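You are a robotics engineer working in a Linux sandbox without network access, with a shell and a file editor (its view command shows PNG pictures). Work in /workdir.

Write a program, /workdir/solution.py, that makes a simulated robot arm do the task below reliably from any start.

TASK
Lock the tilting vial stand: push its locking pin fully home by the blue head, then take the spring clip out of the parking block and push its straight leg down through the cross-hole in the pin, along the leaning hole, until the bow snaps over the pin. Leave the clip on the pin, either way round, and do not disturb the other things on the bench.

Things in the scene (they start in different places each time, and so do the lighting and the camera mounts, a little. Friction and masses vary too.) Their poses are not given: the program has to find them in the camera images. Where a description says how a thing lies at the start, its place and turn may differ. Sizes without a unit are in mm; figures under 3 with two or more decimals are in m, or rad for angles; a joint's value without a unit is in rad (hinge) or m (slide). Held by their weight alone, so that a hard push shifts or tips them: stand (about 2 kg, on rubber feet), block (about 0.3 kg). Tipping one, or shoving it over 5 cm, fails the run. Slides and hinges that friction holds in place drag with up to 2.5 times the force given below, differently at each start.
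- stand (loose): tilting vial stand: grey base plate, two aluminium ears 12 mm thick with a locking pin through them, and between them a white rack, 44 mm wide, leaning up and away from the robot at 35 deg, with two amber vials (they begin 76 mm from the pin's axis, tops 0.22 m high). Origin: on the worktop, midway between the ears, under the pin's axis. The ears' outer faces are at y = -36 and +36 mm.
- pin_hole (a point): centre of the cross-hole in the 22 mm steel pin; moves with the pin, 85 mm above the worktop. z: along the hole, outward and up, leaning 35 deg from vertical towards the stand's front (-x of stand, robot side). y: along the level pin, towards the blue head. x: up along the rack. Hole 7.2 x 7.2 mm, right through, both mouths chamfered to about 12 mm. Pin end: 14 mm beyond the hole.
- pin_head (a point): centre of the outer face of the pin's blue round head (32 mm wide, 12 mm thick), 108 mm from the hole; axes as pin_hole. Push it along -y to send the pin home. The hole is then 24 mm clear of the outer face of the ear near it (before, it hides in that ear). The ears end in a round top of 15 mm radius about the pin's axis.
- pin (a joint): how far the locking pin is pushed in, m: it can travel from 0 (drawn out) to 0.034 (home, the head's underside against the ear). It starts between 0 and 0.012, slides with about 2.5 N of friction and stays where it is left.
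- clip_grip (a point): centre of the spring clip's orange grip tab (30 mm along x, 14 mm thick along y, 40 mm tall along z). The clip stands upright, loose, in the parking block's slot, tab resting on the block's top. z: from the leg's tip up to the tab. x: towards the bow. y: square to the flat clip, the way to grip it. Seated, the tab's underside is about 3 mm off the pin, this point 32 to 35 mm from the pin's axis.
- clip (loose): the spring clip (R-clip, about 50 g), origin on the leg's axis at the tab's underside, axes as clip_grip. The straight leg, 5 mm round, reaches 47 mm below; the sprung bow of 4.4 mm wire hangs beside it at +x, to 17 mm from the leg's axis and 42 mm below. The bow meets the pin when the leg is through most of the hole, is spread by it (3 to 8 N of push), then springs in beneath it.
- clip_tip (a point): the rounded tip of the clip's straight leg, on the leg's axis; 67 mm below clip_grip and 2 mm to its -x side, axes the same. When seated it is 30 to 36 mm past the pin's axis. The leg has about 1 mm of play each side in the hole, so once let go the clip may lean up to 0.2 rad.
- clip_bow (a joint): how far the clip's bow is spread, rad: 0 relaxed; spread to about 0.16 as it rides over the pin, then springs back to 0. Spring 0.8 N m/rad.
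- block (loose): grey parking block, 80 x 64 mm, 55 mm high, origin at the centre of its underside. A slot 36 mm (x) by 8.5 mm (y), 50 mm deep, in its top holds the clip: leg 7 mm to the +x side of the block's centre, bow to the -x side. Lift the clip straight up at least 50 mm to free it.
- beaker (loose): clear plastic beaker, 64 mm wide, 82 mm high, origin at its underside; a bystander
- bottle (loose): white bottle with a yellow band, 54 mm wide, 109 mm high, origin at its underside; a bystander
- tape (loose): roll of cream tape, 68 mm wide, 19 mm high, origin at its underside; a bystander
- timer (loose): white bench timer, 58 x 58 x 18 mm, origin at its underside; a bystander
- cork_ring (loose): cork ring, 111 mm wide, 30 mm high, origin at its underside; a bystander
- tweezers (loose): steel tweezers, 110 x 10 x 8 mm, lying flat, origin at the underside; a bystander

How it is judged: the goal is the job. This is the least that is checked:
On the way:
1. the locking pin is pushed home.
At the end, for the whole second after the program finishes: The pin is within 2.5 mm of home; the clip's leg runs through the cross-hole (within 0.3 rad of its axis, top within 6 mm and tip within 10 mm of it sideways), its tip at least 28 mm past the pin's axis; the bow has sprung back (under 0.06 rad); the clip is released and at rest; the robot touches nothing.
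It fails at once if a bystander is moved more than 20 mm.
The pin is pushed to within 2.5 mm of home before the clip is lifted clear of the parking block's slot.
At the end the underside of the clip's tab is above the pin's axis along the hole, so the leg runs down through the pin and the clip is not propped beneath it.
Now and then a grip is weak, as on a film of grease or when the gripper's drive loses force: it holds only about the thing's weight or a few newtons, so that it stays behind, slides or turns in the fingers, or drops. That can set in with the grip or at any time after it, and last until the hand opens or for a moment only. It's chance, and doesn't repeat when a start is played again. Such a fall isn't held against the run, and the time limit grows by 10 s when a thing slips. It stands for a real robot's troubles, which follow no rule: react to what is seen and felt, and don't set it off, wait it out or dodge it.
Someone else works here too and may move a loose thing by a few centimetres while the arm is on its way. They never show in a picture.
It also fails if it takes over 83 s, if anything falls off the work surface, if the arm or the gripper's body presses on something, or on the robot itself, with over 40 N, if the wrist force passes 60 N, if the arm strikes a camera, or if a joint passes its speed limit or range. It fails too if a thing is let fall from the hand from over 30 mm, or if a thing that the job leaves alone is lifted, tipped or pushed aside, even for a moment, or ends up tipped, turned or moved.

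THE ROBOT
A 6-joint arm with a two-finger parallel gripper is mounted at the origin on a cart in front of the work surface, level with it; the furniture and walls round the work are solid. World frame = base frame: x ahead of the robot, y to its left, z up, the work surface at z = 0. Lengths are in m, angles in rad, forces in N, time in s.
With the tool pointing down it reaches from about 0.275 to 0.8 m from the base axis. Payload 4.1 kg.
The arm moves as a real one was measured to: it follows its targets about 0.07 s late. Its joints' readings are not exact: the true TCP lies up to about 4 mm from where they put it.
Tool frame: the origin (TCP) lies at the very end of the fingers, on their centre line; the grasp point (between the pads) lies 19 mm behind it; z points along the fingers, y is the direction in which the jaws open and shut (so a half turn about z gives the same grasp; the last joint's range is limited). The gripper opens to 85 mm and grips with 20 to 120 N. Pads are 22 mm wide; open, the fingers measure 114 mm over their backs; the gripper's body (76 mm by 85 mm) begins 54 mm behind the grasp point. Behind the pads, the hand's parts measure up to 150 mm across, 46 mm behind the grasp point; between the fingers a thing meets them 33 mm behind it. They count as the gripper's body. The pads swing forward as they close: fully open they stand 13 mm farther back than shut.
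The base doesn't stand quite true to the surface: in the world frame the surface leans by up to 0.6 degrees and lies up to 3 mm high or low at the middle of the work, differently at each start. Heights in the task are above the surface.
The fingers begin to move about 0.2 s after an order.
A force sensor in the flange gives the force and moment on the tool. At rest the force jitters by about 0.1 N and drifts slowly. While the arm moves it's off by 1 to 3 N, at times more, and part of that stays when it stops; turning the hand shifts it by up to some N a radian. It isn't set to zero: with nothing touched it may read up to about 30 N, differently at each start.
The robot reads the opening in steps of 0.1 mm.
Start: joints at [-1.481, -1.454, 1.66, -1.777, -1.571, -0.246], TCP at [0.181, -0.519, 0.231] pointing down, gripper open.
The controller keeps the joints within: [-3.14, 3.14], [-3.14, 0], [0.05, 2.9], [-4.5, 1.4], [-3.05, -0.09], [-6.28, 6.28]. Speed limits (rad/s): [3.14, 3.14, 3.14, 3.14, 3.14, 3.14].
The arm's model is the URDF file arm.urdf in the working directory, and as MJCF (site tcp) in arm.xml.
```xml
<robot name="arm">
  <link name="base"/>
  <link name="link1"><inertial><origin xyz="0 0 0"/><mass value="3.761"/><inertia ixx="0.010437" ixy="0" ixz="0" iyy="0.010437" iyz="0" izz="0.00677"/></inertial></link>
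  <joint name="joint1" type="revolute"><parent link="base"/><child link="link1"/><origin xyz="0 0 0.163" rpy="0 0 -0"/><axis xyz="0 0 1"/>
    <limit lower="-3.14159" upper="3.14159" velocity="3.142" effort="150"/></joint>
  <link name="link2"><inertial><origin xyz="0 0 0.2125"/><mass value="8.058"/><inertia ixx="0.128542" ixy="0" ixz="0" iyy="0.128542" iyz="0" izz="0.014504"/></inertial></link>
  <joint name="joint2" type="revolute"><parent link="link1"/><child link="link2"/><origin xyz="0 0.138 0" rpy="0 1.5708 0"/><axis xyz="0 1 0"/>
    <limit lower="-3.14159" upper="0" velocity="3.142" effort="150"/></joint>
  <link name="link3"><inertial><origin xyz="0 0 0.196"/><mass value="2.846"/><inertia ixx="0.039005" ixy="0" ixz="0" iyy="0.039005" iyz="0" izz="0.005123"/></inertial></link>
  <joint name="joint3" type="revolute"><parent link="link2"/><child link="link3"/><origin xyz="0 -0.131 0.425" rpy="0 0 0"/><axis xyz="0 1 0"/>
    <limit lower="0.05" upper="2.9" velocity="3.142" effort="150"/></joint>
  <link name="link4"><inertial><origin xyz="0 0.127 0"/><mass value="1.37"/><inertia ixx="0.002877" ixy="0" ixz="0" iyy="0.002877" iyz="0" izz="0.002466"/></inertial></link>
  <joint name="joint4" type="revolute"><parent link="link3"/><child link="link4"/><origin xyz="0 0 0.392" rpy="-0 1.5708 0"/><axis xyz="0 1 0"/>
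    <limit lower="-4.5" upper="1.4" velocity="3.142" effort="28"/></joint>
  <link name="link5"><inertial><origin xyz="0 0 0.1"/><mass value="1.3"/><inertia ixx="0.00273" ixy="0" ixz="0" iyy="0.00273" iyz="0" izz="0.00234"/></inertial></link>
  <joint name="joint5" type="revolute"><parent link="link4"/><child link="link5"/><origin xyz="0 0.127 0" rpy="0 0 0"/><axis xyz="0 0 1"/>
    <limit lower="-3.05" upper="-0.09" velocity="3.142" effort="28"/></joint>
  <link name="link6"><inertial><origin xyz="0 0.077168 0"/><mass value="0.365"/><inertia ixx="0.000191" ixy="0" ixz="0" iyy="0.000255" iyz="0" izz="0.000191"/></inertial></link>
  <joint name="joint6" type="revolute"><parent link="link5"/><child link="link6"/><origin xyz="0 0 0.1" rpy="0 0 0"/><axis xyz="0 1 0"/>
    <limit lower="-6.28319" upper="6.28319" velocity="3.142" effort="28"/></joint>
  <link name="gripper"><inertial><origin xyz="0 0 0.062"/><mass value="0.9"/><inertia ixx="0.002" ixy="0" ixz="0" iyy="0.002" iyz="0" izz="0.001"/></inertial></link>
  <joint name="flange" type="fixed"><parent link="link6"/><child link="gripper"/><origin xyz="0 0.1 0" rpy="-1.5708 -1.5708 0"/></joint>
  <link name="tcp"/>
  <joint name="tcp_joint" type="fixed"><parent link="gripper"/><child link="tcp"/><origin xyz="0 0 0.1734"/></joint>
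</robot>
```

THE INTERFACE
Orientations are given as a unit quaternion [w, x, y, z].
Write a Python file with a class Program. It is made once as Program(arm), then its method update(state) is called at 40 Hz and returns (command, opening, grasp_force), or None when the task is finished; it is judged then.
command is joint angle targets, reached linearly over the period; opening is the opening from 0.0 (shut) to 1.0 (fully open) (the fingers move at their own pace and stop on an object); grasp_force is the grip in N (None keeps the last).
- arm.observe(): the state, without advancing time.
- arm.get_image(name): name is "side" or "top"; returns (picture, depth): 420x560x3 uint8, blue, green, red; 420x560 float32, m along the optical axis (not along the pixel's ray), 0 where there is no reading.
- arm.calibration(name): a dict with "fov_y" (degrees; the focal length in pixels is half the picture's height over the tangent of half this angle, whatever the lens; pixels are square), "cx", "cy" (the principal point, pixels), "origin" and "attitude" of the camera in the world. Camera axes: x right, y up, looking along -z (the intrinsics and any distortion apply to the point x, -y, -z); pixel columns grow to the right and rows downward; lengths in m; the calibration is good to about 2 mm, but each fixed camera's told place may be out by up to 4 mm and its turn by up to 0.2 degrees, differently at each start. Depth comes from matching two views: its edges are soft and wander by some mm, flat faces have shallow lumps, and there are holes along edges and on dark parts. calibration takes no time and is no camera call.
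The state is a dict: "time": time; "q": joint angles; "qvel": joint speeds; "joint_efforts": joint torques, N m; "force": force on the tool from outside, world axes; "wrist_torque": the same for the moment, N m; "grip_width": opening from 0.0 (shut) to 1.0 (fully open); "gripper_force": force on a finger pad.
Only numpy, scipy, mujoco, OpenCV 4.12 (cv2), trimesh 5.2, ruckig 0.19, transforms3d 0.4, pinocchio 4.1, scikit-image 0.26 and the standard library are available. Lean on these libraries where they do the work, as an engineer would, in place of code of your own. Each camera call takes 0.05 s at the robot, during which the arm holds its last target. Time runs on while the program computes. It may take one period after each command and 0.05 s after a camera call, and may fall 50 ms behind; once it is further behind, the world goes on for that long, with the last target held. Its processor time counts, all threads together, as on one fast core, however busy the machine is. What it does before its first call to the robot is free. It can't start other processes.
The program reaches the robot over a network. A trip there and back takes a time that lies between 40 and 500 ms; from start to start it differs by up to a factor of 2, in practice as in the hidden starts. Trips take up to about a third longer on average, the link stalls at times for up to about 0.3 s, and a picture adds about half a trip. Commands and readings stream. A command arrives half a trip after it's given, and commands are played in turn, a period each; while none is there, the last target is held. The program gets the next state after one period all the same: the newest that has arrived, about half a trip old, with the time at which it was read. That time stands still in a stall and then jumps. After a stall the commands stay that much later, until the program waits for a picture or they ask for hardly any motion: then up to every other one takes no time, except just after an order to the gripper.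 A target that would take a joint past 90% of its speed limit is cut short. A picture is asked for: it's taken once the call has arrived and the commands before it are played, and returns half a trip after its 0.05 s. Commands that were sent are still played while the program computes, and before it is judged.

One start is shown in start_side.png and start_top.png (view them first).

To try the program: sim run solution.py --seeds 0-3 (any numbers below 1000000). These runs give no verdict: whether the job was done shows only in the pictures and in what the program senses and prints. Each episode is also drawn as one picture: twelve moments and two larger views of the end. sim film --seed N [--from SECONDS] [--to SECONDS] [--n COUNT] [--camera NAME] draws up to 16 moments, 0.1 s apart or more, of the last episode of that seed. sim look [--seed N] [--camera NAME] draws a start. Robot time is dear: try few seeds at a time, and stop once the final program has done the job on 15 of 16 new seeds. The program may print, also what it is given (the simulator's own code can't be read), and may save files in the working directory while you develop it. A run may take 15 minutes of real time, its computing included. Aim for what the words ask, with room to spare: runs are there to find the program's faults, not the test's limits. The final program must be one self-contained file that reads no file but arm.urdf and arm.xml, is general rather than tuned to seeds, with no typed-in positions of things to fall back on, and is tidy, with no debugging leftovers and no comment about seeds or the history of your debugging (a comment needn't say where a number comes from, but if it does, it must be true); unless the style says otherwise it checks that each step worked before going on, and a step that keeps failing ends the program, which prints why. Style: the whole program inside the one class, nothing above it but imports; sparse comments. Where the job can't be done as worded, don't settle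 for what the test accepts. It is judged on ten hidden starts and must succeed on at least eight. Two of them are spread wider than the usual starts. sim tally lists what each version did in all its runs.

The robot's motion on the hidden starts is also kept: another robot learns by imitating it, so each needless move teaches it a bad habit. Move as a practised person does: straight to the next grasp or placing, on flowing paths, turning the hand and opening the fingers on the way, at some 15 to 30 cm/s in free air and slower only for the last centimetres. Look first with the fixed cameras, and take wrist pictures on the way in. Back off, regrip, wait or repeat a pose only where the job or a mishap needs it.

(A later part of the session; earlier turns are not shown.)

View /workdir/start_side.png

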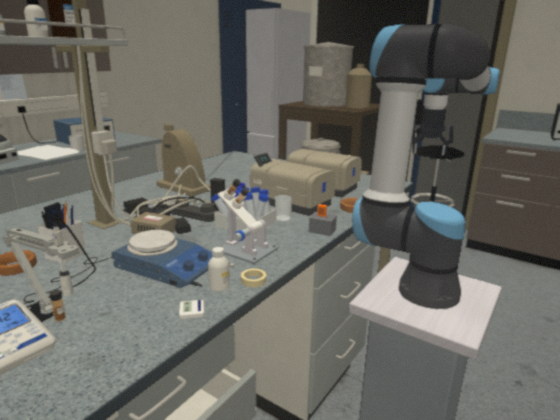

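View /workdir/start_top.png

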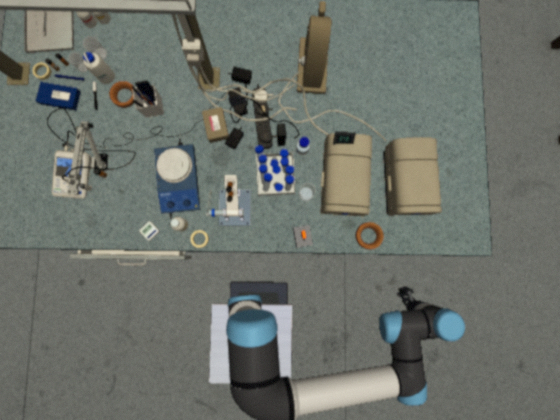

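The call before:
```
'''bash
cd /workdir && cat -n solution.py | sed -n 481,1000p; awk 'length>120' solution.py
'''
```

```text
   481	        self.grasp = np.linalg.inv(tool) @ frames(x)[0]
   482	        return abs(x[5])
   483	
   484	    def find_pinned_clip(self):
   485	        """The tab's pose if the clip stands in the cross-hole, else None."""
   486	        cams, hole = list(self.cams.values()), self.hole()
   487	        if self.spot_tab(cams[0], 0.07, 0.2, hole[:3, 3]) is None:
   488	            return None
   489	
   490	        def frames(x):
   491	            return [hole @ self.pose(x[:3], 0, x[3]) @ self.pose(yaw=self.way_round)]
   492	
   493	        starts = [(h * lean, 0, h, lean) for h in np.arange(0.033, 0.08, 0.005) for lean in (-0.2, -0.1, 0, 0.1)]
   494	        x = max(starts, key=lambda x: self.overlap(cams, self.tab_model, frames(x)))
   495	        x = self.fit(cams, self.tab_model, frames, x, (1e-3, 1e-3, 1e-3, 0.04), (2, 1, 0, 0, 0, 0))[0]
   496	        inside = self.height_in_hole(frames(x)[0]) is not None
   497	        return frames(x)[0] if inside and self.overlap(cams, self.tab_model, frames(x)) > 0.4 else None
   498	
   499	    def find_fallen_clip(self):
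   500	        """The tab's pose with the clip lying on a face or an edge; the wire shows as a change from earlier pictures."""
   501	        top, side = self.cams.values()
   502	        patch = self.spot_tab(top, -0.02, 0.1)
   503	        if patch is None:
   504	            raise self.Failed("the clip is nowhere to be seen")
   505	        mask = np.zeros_like(top.orange)
   506	        mask[patch[:, 1], patch[:, 0]] = True
   507	        height = max(np.median(self.cloud(top, mask)[1][:, 2]) - 0.007, self.stand[2] + 0.007)
   508	        centre = self.on_level(top, patch.mean(0), height)
   509	        beside = self.spot_tab(side, -0.03, 0.12, centre)
   510	        cams = [top] if beside is None else [top, side]
   511	        if beside is not None:
   512	            points = self.on_level(top, patch.mean(0), np.arange(-0.005, 0.09, 0.001)[:, None])
   513	            centre = points[np.linalg.norm(self.project(side, points) - beside.mean(0), axis=1).argmin()]
   514	        changes = [np.min([abs(cam.image - image).mean(2) for image in cam.earlier], 0) for cam in cams]
   515	        changes = [cv2.GaussianBlur(change, (0, 0), 0.6).clip(0, 25) for change in changes]
   516	        wire = list(product((-0.002, 0.012), (0,), np.arange(-0.06, -0.028, 0.003)))
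   517	
   518	        def frames(x):
   519	            return [self.pose(x[:3], x[3], np.pi / 2) @ self.pose(yaw=x[4])]
   520	
   521	        def score(x):
   522	            shown = [self.sample(cam, change, self.at(frames(x)[0], wire)).mean() for cam, change in zip(cams, changes)]
   523	            return self.overlap(cams, self.tab_model, frames(x)) + np.mean(shown) / 50
   524	
   525	        found = []
   526	        for roll in np.arange(4) * np.pi / 2:
   527	            x = max((np.r_[centre, yaw, roll] for yaw in np.arange(0, 2 * np.pi, 0.15)), key=score)
   528	            found.append(self.fit(cams, self.tab_model, frames, x, (1e-3, 1e-3, 1e-3, 0.04, 0), (1, 0, 0, 0),
   529	                                  (1, 1, 0.004, 0.1, 1))[0])
   530	        tab = frames(max(found, key=score))
   531	        if self.overlap([top], self.tab_model, tab) < 0.5:
   532	            raise self.Failed("the fallen clip does not lie flat")
   533	        return tab[0]
   534	
   535	    # ---- motion ----
   536	
   537	    def forward(self, q):
   538	        self.data.qpos[:] = q
   539	        mujoco.mj_kinematics(self.mj, self.data)
   540	        tool = np.eye(4)
   541	        tool[:3, :3], tool[:3, 3] = self.data.site_xmat[0].reshape(3, 3), self.data.site_xpos[0]
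   542	        return tool
   543	
   544	    def send(self, p, turn=None):
   545	        """The command that puts the tool at a position and orientation."""
   546	        self.tool[:3, 3] = p
   547	        if turn is not None:
   548	            self.tool[:3, :3] = turn
   549	        jacobian = np.zeros((6, 6))
   550	        for _ in range(3):
   551	            now = self.forward(self.q)
   552	            mujoco.mj_comPos(self.mj, self.data)
   553	            mujoco.mj_jacSite(self.mj, self.data, jacobian[:3], jacobian[3:], 0)
   554	            error = np.r_[p - now[:3, 3], cv2.Rodrigues(self.tool[:3, :3] @ now[:3, :3].T)[0].ravel()]
   555	            self.q = self.q + np.linalg.solve(jacobian.T @ jacobian + 1e-6 * np.eye(6), jacobian.T @ error)
   556	        if (self.q < self.mj.jnt_range[:, 0] + 0.03).any() or (self.q > self.mj.jnt_range[:, 1] - 0.03).any():
   557	            raise self.Failed("the pose is beyond the arm's joints")
   558	        return self.q, self.opening, self.GRIP
   559	
   560	    def seen_tool(self):
   561	        return self.pose(-self.offset) @ self.tool
   562	
   563	    def here(self):
   564	        return self.tool[:3, 3] - self.offset
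   565	
   566	    def felt(self):
   567	        return self.forward(self.state["q"])[:3, 3]
   568	
   569	    def hand(self, frame):
   570	        """Tool orientation pointing down the frame's z with the jaws along its y, the nearer way round."""
   571	        turn = frame[:3, :3] * [-1, 1, -1]
   572	        return turn if turn[:, 1] @ self.tool[:3, 1] > 0 else turn * [-1, -1, 1]
   573	
   574	    def side_force(self, zero, lever):
   575	        """Force across the fingers, from the wrist torque, which is far steadier than the force reading."""
   576	        return np.cross(self.state["wrist_torque"] - zero, self.tool[:3, 2]) / lever
   577	
   578	    def holding(self):
   579	        return self.opening == 0 and self.state["grip_width"] > 0.1
   580	
   581	    def wait(self, done, seconds):
   582	        for _ in range(round(seconds / self.DT)):
   583	            if done():
   584	                break
   585	            yield self.send(self.tool[:3, 3])
   586	        return done()
   587	
   588	    def move(self, points, turn=None, speed=0.28, rates=(0.0, 0.0), turning=(0.0, 1.0), opening=None, abort=None):
   589	        """Flow along the spline that the points control. Brakes and returns False on a bump or on `abort`.
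   590	
   591	        `rates` are the speeds at its ends. The hand turns over the share `turning` of the way;
   592	        `opening` is (share of the way, new opening)."""
   593	        points = np.vstack([self.tool[:3, 3], np.array(points) + self.offset])
   594	        degree = min(2, len(points) - 1)
   595	        knots = np.r_[[0] * degree, np.linspace(0, 1, len(points) - degree + 1), [1] * degree]
   596	        path = BSpline(knots, points, degree)(np.linspace(0, 1, 600))
   597	        steps = np.diff(path, axis=0)
   598	        lengths = np.linalg.norm(steps, axis=1) + 1e-9
   599	        bends = np.linalg.norm(np.gradient(steps / lengths[:, None], axis=0), axis=1) / lengths
   600	        # Tight bends count as longer than they are, which slows the hand in them.
   601	        stretch = gaussian_filter1d(np.clip(speed * np.sqrt(bends), 1, 4), 15)
   602	        arc = np.r_[0, np.cumsum(lengths * stretch)]
   603	        ends = Rotation.from_matrix([self.tool[:3, :3], self.tool[:3, :3] if turn is None else turn])
   604	        slerp, share = Slerp([0, 1], ends), turning[1] - turning[0]
   605	        speed = min(speed, arc[-1] * share / ((ends[0].inv() * ends[1]).magnitude() + 1e-6))
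   606	        plan, profile = InputParameter(1), Trajectory(1)
   607	        plan.current_position, plan.target_position = [0.0], [arc[-1]]
   608	        plan.current_velocity, plan.target_velocity = [rates[0] * stretch[0]], [min(rates[1] * stretch[-1], speed)]
   609	        plan.max_velocity, plan.max_acceleration, plan.max_jerk = [speed], [0.7], [5.0]
   610	        Ruckig(1).calculate(plan, profile)
   611	
   612	        def command(s):
   613	            u = np.clip((s / arc[-1] - turning[0]) / share, 0, 1)
   614	            return self.send([np.interp(s, arc, c) for c in path.T], slerp(u * u * (3 - 2 * u)).as_matrix())
   615	
   616	        zero = self.state["force"]
   617	        for t in np.linspace(0, profile.duration, max(1, round(profile.duration / self.DT)) + 1)[1:]:
   618	            (s,), (rate,), _ = profile.at_time(t)
   619	            if opening and s >= opening[0] * arc[-1]:
   620	                self.opening = opening[1]
   621	            yield command(s)
   622	            zero = zero + 0.05 * (self.state["force"] - zero)
   623	            if np.linalg.norm(self.state["force"] - zero) > 20 or abort and abort():
   624	                for rate in np.arange(rate, 0, -1.5 * self.DT):
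   625	                    s += rate * self.DT
   626	                    yield command(s)
   627	                return False
   628	        return True
   629	
   630	    def travel(self, points, turn=None, **how):
   631	        """A move through what should be free air."""
   632	        if not (yield from self.move(points, turn, **how)):
   633	            raise self.Failed("the hand ran into something")
   634	
   635	    def glide(self, s, rate, goal, limit):
   636	        """One period's progress towards a goal, with gentle starts and stops."""
   637	        rate = min(limit, rate + 0.3 * self.DT, np.sqrt(0.2 * max(goal - s, 0)))
   638	        return min(s + rate * self.DT, max(goal, s)), rate
   639	
   640	    # ---- the pin ----
   641	
   642	    def push_stroke(self, along, travel, rate):
   643	        """Push until the pin is felt to stop. Returns where the TCP is with the pin home, or None.
   644	
   645	        The stand slides at little more than the pin's drag, so the stroke is also ended by distance,
   646	        and it slopes down a little for the finger's friction to hold the stand on its feet."""
   647	        start, zero = self.tool[:3, 3].copy(), self.state["wrist_torque"]
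   648	        s, touch, drag = 0.0, None, []
   649	        for _ in range(240):
   650	            reached, force = (self.felt() - start) @ along, -self.side_force(zero, 0.26) @ along
   651	            if touch is None:
   652	                goal = min(0.024, reached + min(0.012, travel + 0.003))
   653	                if force > 1.2 and reached > 0:
   654	                    touch = reached - 0.0005
   655	                elif reached > 0.023:
   656	                    return None
   657	            else:
   658	                home = touch + travel
   659	                goal = np.clip(reached + 0.0012, home + 0.0005, home + 0.003)
   660	                if reached < home - 0.002:
   661	                    goal = min(goal, reached + 0.012)
   662	                    drag.append(force)
   663	                elif force > np.median(drag or [6.5]) + 0.8:
   664	                    return start + home * along
   665	                if reached > home + 0.002 or force > 20:
   666	                    return None
   667	            s, rate = self.glide(s, rate, goal, 0.035)
   668	            yield self.send(start + s * (along - (0, 0, 0.13)))
   669	        return None
   670	
   671	    def plan_push(self):
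   672	        """The hand's lean, spin, sideways shift and gap to the pin: the plainest that clear the clutter."""
   673	        base = self.stand_frames(self.stand)[0]
   674	        face = self.at(base, (0, 0.082 - self.stand[4], 0.081))
   675	        near = self.clutter[np.linalg.norm((self.clutter - face)[:, :2], axis=1) < 0.16]
   676	        heights = np.arange(0, 0.13, 0.006)
   677	        widths = np.c_[np.interp(heights, (0.03, 0.05, 0.1, 0.12), (0.011, 0.02, 0.02, 0.038)),
   678	                       np.interp(heights, (0.022, 0.06), (0.0145, 0.06))]
   679	        outline = np.vstack([np.c_[widths * side, heights] for side in product((-1, 0, 1), np.linspace(-1, 1, 5))])
   680	
   681	        def room(way):
   682	            lean, spin, shift, gap = way
   683	            hand = self.pose(face, self.stand[3]) @ self.pose((shift, self.standoff(spin) + gap, 0), 0, -lean)
   684	            hand = self.at(hand @ self.pose(yaw=spin), outline)
   685	            above = np.maximum(hand[:, 2:] - near[:, 2], 0)
   686	            return np.hypot(cdist(hand[:, :2], near[:, :2]), above).min(initial=1)
   687	
   688	        best = None
   689	        for gap, spin, shift, lean in product((0.012, 0.007), (0, np.pi / 2), (0.002, 0.009, -0.006), (0.5, 0.25, 0)):
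   690	            way = lean, spin, shift, gap
   691	            best = max(best or (0, way), (room(way), way), key=lambda option: option[0])
   692	            if best[0] > 0.016:
   693	                break
   694	        return best[1]
   695	
   696	    def standoff(self, spin):
   697	        """From the head's face to the TCP: the shank showing through the head, plus half the shut fingers."""
   698	        return 0.0105 + (0.011 if spin else 0.0145)
   699	
   700	    def push_pin(self):
   701	        def beside(gap, x, z):
   702	            y = 0.082 + self.standoff(spin) + gap - self.stand[4]
   703	            return self.at(self.stand_frames(self.stand)[0], (x, y, z))
   704	
   705	        def slant(lean):
   706	            return self.hand(self.pose(yaw=self.stand[3], pitch=-lean) @ self.pose(yaw=spin))
   707	
   708	        def surprise(stop):
   709	            axis = self.hole()[:3, 1]
   710	            return axis * ((stop - self.offset - beside(0, 0, 0)) @ axis)
   711	
   712	        # The hand waits leaning back, out of the top camera's view of the stand.
   713	        spin, stop = self.plan_push()[1], None
   714	        front = self.at(self.stand_frames(self.stand)[0], (-0.1, -0.04, 0.21))
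   715	        yield from self.travel([front, beside(0.012, -0.05, 0.19), beside(0.012, -0.02, 0.14)], slant(0.5),
   716	                               turning=(0, 0.8), opening=(0.1, 0.0))
   717	        for _ in range(4):
   718	            self.look("top")
   719	            self.need_stand()
   720	            if self.stand[4] == self.TRAVEL:
   721	                if stop is not None:
   722	                    self.offset = self.offset + surprise(stop)
   723	                return
   724	            lean, spin, shift, gap = self.plan_push()
   725	            path = [beside(gap, shift - 0.03 * lean, 0.122), beside(gap, shift, 0.084), beside(gap - 0.005, shift, 0.084)]
   726	            turn, share = slant(lean), 0.7
   727	            if np.linalg.norm((path[0] - self.here())[:2]) > 0.02 or not np.allclose(turn, self.tool[:3, :3], atol=0.1):
   728	                path, share = [beside(gap, shift - 0.04 * lean, 0.145)] + path, 0.55
   729	            along, stop = -self.hole()[:3, 1], None
   730	            if (yield from self.move(path, turn, speed=0.15, rates=(0, 0.03), turning=(0, share))):
   731	                stop = yield from self.push_stroke(along, self.TRAVEL - self.stand[4], 0.03)
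   732	            if stop is not None:
   733	                self.stand[4] = self.TRAVEL
   734	                if np.linalg.norm(surprise(stop)) < 0.011:
   735	                    self.offset = self.offset + surprise(stop)
< truncated lines 256-259 >
....Failed("the pin will not go home")
   740	
   741	    def way_from_pin(self):
   742	        """Control points that lead off the pin's head and across in front of the vials."""
   743	        base = self.stand_frames(self.stand)[0]
   744	        back = self.here() + 0.012 * base[:3, 1]
   745	        return [back + (0, 0, 0.008), back - 0.04 * base[:3, 0] + (0, 0, 0.09), self.at(base, (-0.05, -0.07, 0.18))]
   746	
   747	    # ---- the clip ----
   748	
   749	    def close_on(self, tab):
   750	        self.opening = 0.0
   751	        width = 0.014 if abs(tab[:3, 1] @ self.tool[:3, 1]) > 0.7 else 0.03
   752	        closed = yield from self.wait(lambda: self.state["grip_width"] * 0.085 < width + 0.0015, 1.5)
   753	        yield from self.wait(lambda: self.state["gripper_force"] > 0.5 * self.GRIP, 0.15)
   754	        self.grasp = np.linalg.inv(self.seen_tool()) @ tab
   755	        return closed and self.state["grip_width"] * 0.085 > width - 0.004
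   756	
   757	    def let_go(self):
   758	        width = self.state["grip_width"]
   759	        self.opening = max(self.OPEN, width + 0.25)
   760	        if not (yield from self.wait(lambda: self.state["grip_width"] > width + 0.1, 2.0)):
   761	            raise self.Failed("the hand will not open")
   762	
   763	    def take_parked_clip(self, via, just_seen):
   764	        """Take the clip from the block to the hole; a last look from the side catches a block that was moved."""
   765	        tab = self.block_frames(self.block)[0]
   766	        yield from self.travel(via + [self.at(tab, (0, 0, 0.045))], self.hand(tab), turning=(0.25, 0.9),
   767	                               opening=(0.25, self.OPEN))
   768	        yield from self.wait(lambda: self.state["grip_width"] > self.OPEN - 0.1, 1.0)
   769	        self.look("side")
   770	        self.parked = self.follow_block() or just_seen
   771	        if not self.parked:
   772	            return False
   773	        tab = self.block_frames(self.block)[0]
   774	        path = [self.at(tab, (0, 0, z)) for z in (0.042, 0.025, -0.001)]
   775	        if not (yield from self.move(path, self.hand(tab), speed=0.12, turning=(0, 0.6))):
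   776	            return False
   777	        return (yield from self.close_on(tab)) and (yield from self.carry())
   778	
   779	    def room_for(self, frame, tab, floor):
   780	        """Whether the hand can come down to a frame beside the fallen clip, going by the top camera's depth."""
   781	        points = self.cloud(self.cams["top"])[1]
   782	        points = points[(points[:, 2] > floor + 0.022) & (np.linalg.norm(points - tab[:3, 3], axis=1) > 0.04)]
   783	        x, y, z = self.at(np.linalg.inv(frame), np.vstack([points - (0, 0, lift) for lift in (0, 0.04, 0.08)])).T
   784	        fingers = (z > 0) & (z < 0.1) & (abs(x) < 0.022) & (abs(y) < np.minimum(0.04 + 0.55 * z, 0.08))
   785	        return (fingers | (z > 0.068) & (z < 0.33) & (np.hypot(x, y) < 0.052)).sum() < 10
   786	
   787	    def lay_flat(self, tab):
   788	        """Roll a clip that has come to rest on its edge past its balance, and let it settle on a face."""
   789	        centre, up = tab[:3, 3] + (0, 0, 0.002), np.array([0, 0, 1.0])
   790	        upright = self.pose(centre, np.arctan2(tab[1, 2], tab[0, 2]))
   791	        for angle in (0.7, -0.7):
   792	            rolled = self.pose(centre + 0.008 * up)
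   793	            rolled[:3, :3] = Rotation.from_rotvec(angle * tab[:3, 2]).as_matrix() @ upright[:3, :3]
   794	            if all(self.room_for(frame, tab, tab[2, 3] - 0.015) for frame in (upright, rolled)):
   795	                yield from self.travel([centre + z * up for z in (0.22, 0.08, 0)], self.hand(upright), turning=(0, 0.7))
   796	                if (yield from self.close_on(tab)):
   797	                    yield from self.move([rolled[:3, 3]], self.hand(rolled))
   798	                    yield from self.let_go()
   799	                return
   800	        raise self.Failed("there is no room for the hand round the fallen clip")
   801	
   802	    def take_fallen_clip(self, tab):
   803	        """Grip the flat-lying tab by its edges, the hand leaning back from the leg as far as there is room."""
   804	        floor, heading, up = tab[2, 3] - 0.007, np.arctan2(tab[1, 2], tab[0, 2]), np.array([0, 0, 1.0])
   805	        frames = (self.pose(np.r_[self.at(tab, (0, 0, -0.003))[:2], floor + 0.011 * np.sin(lean)], heading, lean)
   806	                  for lean in np.radians((45, 35, 25, 15)))
   807	        frame = next((frame for frame in frames if self.room_for(frame, tab, floor)), None)
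   808	        if frame is None:
   809	            raise self.Failed("there is no room for the hand round the fallen clip")
   810	        path = [frame[:3, 3] + z * up for z in (0.24, 0.1, 0.007)]
   811	        yield from self.travel(path, self.hand(frame), turning=(0, 0.7), opening=(0, 0.6))
   812	        yield from self.wait(lambda: np.linalg.norm(self.felt() - self.tool[:3, 3]) < 0.0003, 0.6)
   813	
   814	        # Feel for the bench, then rise by as much as the pads swing forward in closing.
   815	        start, zero = self.tool[:3, 3].copy(), self.state["force"]
   816	        for s in np.arange(0, 0.02, 0.006 * self.DT):
   817	            yield self.send(start - min(s, start[2] - self.felt()[2] + 0.0013) * up)
   818	            if self.state["force"][2] - zero[2] > 5:
   819	                break
   820	        self.offset[2] = self.felt()[2] + 0.0025 - frame[2, 3]
   821	        for p in np.linspace(self.felt(), self.felt() + 0.0035 * up, 6):
   822	            yield self.send(p)
   823	        return (yield from self.close_on(tab))
   824	
   825	    def aim(self, height):
   826	        """Tool pose that holds the leg on the hole's axis, the tab at a height along it, the hand clear of the rack."""
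   827	        hole = self.hole()
   828	        clear = 1.6 * hole[:3, 0] + 3 * hole[:3, 1]
   829	        poses = {yaw: hole @ self.pose(yaw=yaw) @ self.pose((0.002, 0, height)) @ np.linalg.inv(self.grasp)
   830	                 for yaw in (0, np.pi)}
   831	        self.way_round = max(poses, key=lambda k: poses[k][:3, 1] @ self.tool[:3, 1] + poses[k][:3, 2] @ clear)
   832	        return poses[self.way_round]
   833	
   834	    def carry(self):
   835	        """Lift the clip straight up and bring it over the hole, low and tilting late. False if the grip fails."""
   836	        hover, above, start = self.aim(self.HOVER), self.aim(self.HOVER + 0.02)[:3, 3], self.here()
   837	        gaps = cdist(self.clutter[:, :2], np.linspace(start[:2], above[:2], 20))
   838	        below = self.clutter[(gaps.min(1) < 0.03) & (gaps[:, [0, -1]].min(1) > 0.07)]
   839	        level = max(0.16 if self.parked else 0.2, below[:, 2].max(initial=0) + 0.115)
   840	
   841	        # A grip that fades while the leg is still in the slot is given up there.
   842	        if not (yield from self.move([start + (0, 0, 0.026)], speed=0.12, rates=(0, 0.12),
   843	                                     abort=lambda: self.state["gripper_force"] < 0.2 * self.GRIP)):
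   844	            if self.holding():
   845	                yield from self.let_go()
   846	            return False
   847	        path = [start + (0, 0, 0.045), np.r_[start[:2], level], above, hover[:3, 3]]
   848	        if (yield from self.move(path, hover[:3, :3], rates=(0.12, 0), turning=(0.3, 0.95),
   849	                                 abort=lambda: not self.holding())):
   850	            return True
   851	        if self.holding():
   852	            raise self.Failed("the clip ran into something")
   853	        return False
   854	
   855	    def insert_stroke(self, height, rate=0.0):
   856	        """Slide the clip down the hole from a height to its seat, giving way sideways. False if it is blocked."""
   857	        down = -(self.tool @ self.grasp)[:3, 2]
   858	        start, torque, force = self.tool[:3, 3].copy(), self.state["wrist_torque"], self.state["force"]
   859	        s, aside, resistance, stroke = 0.0, np.zeros(3), 0.0, height - self.SEAT
   860	        for _ in range(320):
   861	            moved = self.felt() - start
   862	            reached = moved @ down
   863	            resistance += 0.5 * ((force - self.state["force"]) @ down - resistance)
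   864	            if reached > stroke - 0.001 or resistance > (10 if reached > stroke - 0.003 else 18) or not self.holding():
   865	                break
   866	            push = self.side_force(torque, 0.31)
   867	            if np.linalg.norm(push) > 1.0:
   868	                target = moved + push * 5e-5
   869	                aside += 0.25 * (target - (target @ down) * down - aside)
   870	            limit = 0.04 if height - reached < 0.072 and resistance < 6 else 0.016
   871	            s, rate = self.glide(s, rate, min(stroke, reached + 0.3 * limit), limit)
   872	            yield self.send(start + aside + s * down)
   873	        if resistance > 10:
   874	            yield from self.move([self.felt() - self.offset - 0.0005 * down], speed=0.05)
   875	        return reached > stroke - 0.005
   876	
   877	    def regrip_in_hole(self, tab):
   878	        """With the open hand above the pin, take a fresh grip on a clip that stands in the hole."""
   879	        print("The clip is in the hole but not seated; gripping it again.")
   880	        path = [self.at(tab, (0, 0, z)) for z in (0.03, -0.001)]
   881	        arrived = yield from self.move(path, self.hand(self.hole()), speed=0.1, turning=(0, 0.5))
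   882	        return arrived and (yield from self.close_on(tab))
   883	
   884	    def fit_clip(self):
   885	        """Work the held clip into the hole until it is seated or needs a fresh grip. False if it is lost."""
   886	        inserted, strokes = False, 0
   887	        for _ in range(8):
   888	            self.look("top", "side")
   889	            if not self.holding():
   890	                return False
   891	            self.find_stand()
   892	            # A small turn is taken for noise unless a stroke has just missed.
   893	            turned = self.find_held_clip(inserted, 0.04 if strokes and not inserted else 0.09)
   894	            if turned is None:
   895	                if inserted:
   896	                    return True
   897	                raise self.Failed("the clip cannot be made out in the hand")
   898	            tab, hole = self.seen_tool() @ self.grasp, self.hole()
   899	            height = self.height_in_hole(tab)
   900	            short = self.HOVER - (tab[:3, 3] - hole[:3, 3]) @ hole[:3, 2]
   901	            if height is not None:
   902	                if strokes or height < self.SEATED:
   903	                    return True
   904	                inserted, strokes = (yield from self.insert_stroke(height)), strokes + 1
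   905	            elif short > 0.011 or turned > 0.2:
   906	                hover, inserted = self.aim(self.HOVER), False
   907	                yield from self.move([self.here() + (max(short, 0) + 0.01) * hole[:3, 2], hover[:3, 3]], hover[:3, :3],
   908	                                     speed=0.1, turning=(0.5, 1))
   909	            else:
   910	                entry = self.aim(self.ENTRY)
   911	                yield from self.move([self.aim(self.ENTRY + 0.005)[:3, 3], entry[:3, 3]], entry[:3, :3],
   912	                                     speed=0.08, rates=(0, 0.016), turning=(0, 0.8))
   913	                inserted, strokes = (yield from self.insert_stroke(self.ENTRY, 0.016)), strokes + 1
   914	        raise self.Failed("the clip will not go down the hole")
   915	
   916	    def release(self):
   917	        """Let go, draw back and look. Returns the tab's pose if the clip stands in the hole."""
   918	        yield from self.let_go()
   919	        depth = -self.grasp[2, 3]
   920	        yield from self.travel([self.here() - (0.055 + max(depth, 0)) * self.tool[:3, 2]], speed=0.2)
   921	        self.look("top", "side")
   922	        self.find_stand()
   923	        return self.find_pinned_clip()
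   924	
   925	    def fetch_again(self, rest):
   926	        """After a miss or a slip: find the clip, wherever it is now, and take it. False if that fails too."""
   927	        print("The clip is not in the hand; fetching it again.")
   928	        self.opening = self.OPEN
   929	        if self.parked and np.linalg.norm((self.here() - self.block[:3])[:2]) < 0.06:
   930	            return (yield from self.take_parked_clip([], False))
   931	        out = self.here() - 0.06 * self.tool[:3, 2]
   932	        upright = self.hand(self.pose(yaw=self.block[3]))
   933	        yield from self.travel([out, np.r_[out[:2], rest[2]], rest], upright, turning=(0.3, 1))
   934	        self.look("top", "side")
   935	        self.need_stand()
   936	        self.parked, tab = False, self.find_pinned_clip()
   937	        if tab is not None:
   938	            path = [self.at(tab, (0, 0, z)) for z in (0.14, 0.05)]
   939	            yield from self.travel(path, self.hand(self.hole()), turning=(0, 0.8))
   940	            return (yield from self.regrip_in_hole(tab))
   941	        if self.find_parked_clip(self.block[:3]):
   942	            return (yield from self.take_parked_clip([self.block[:3] + (0, 0, 0.13)], True))
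   943	        tab = self.find_fallen_clip()
   944	        if abs(tab[2, 1]) < 0.7:
   945	            yield from self.lay_flat(tab)
   946	            return False
   947	        return (yield from self.take_fallen_clip(tab)) and (yield from self.carry())
   948	
   949	    def job(self):
   950	        self.q = np.array(self.state["q"])
   951	        self.tool = self.forward(self.q)
   952	        rest = self.here()
   953	        self.survey()
   954	        yield from self.push_pin()
   955	        held = yield from self.take_parked_clip(self.way_from_pin() + [self.block[:3] + (0, 0, 0.11)], False)
   956	        for tries_left in range(6, -1, -1):
   957	            tab = None
   958	            if held and (yield from self.fit_clip()):
   959	                tab = yield from self.release()
   960	            if tab is not None and (height := self.height_in_hole(tab)) < self.SEATED:
   961	                break
   962	            if not tries_left:
   963	                raise self.Failed("the clip could not be put on the pin")
   964	            held = yield from (self.fetch_again(rest) if tab is None else self.regrip_in_hole(tab))
   965	        if self.stand[4] < self.TRAVEL:
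   966	            print("The pin has crept out; pushing it home again.")
   967	            yield from self.push_pin()
   968	            yield from self.travel(self.way_from_pin()[:2])
   969	        lean = np.arccos(min(tab[:3, 2] @ self.hole()[:3, 2], 1))
   970	        print(f"Done: pin home, clip seated (tab {height * 1000:.0f} mm from the pin's axis, lean {lean:.2f} rad).")
            path = [beside(gap, shift - 0.03 * lean, 0.122), beside(gap, shift, 0.084), beside(gap - 0.005, shift, 0.084)]
```

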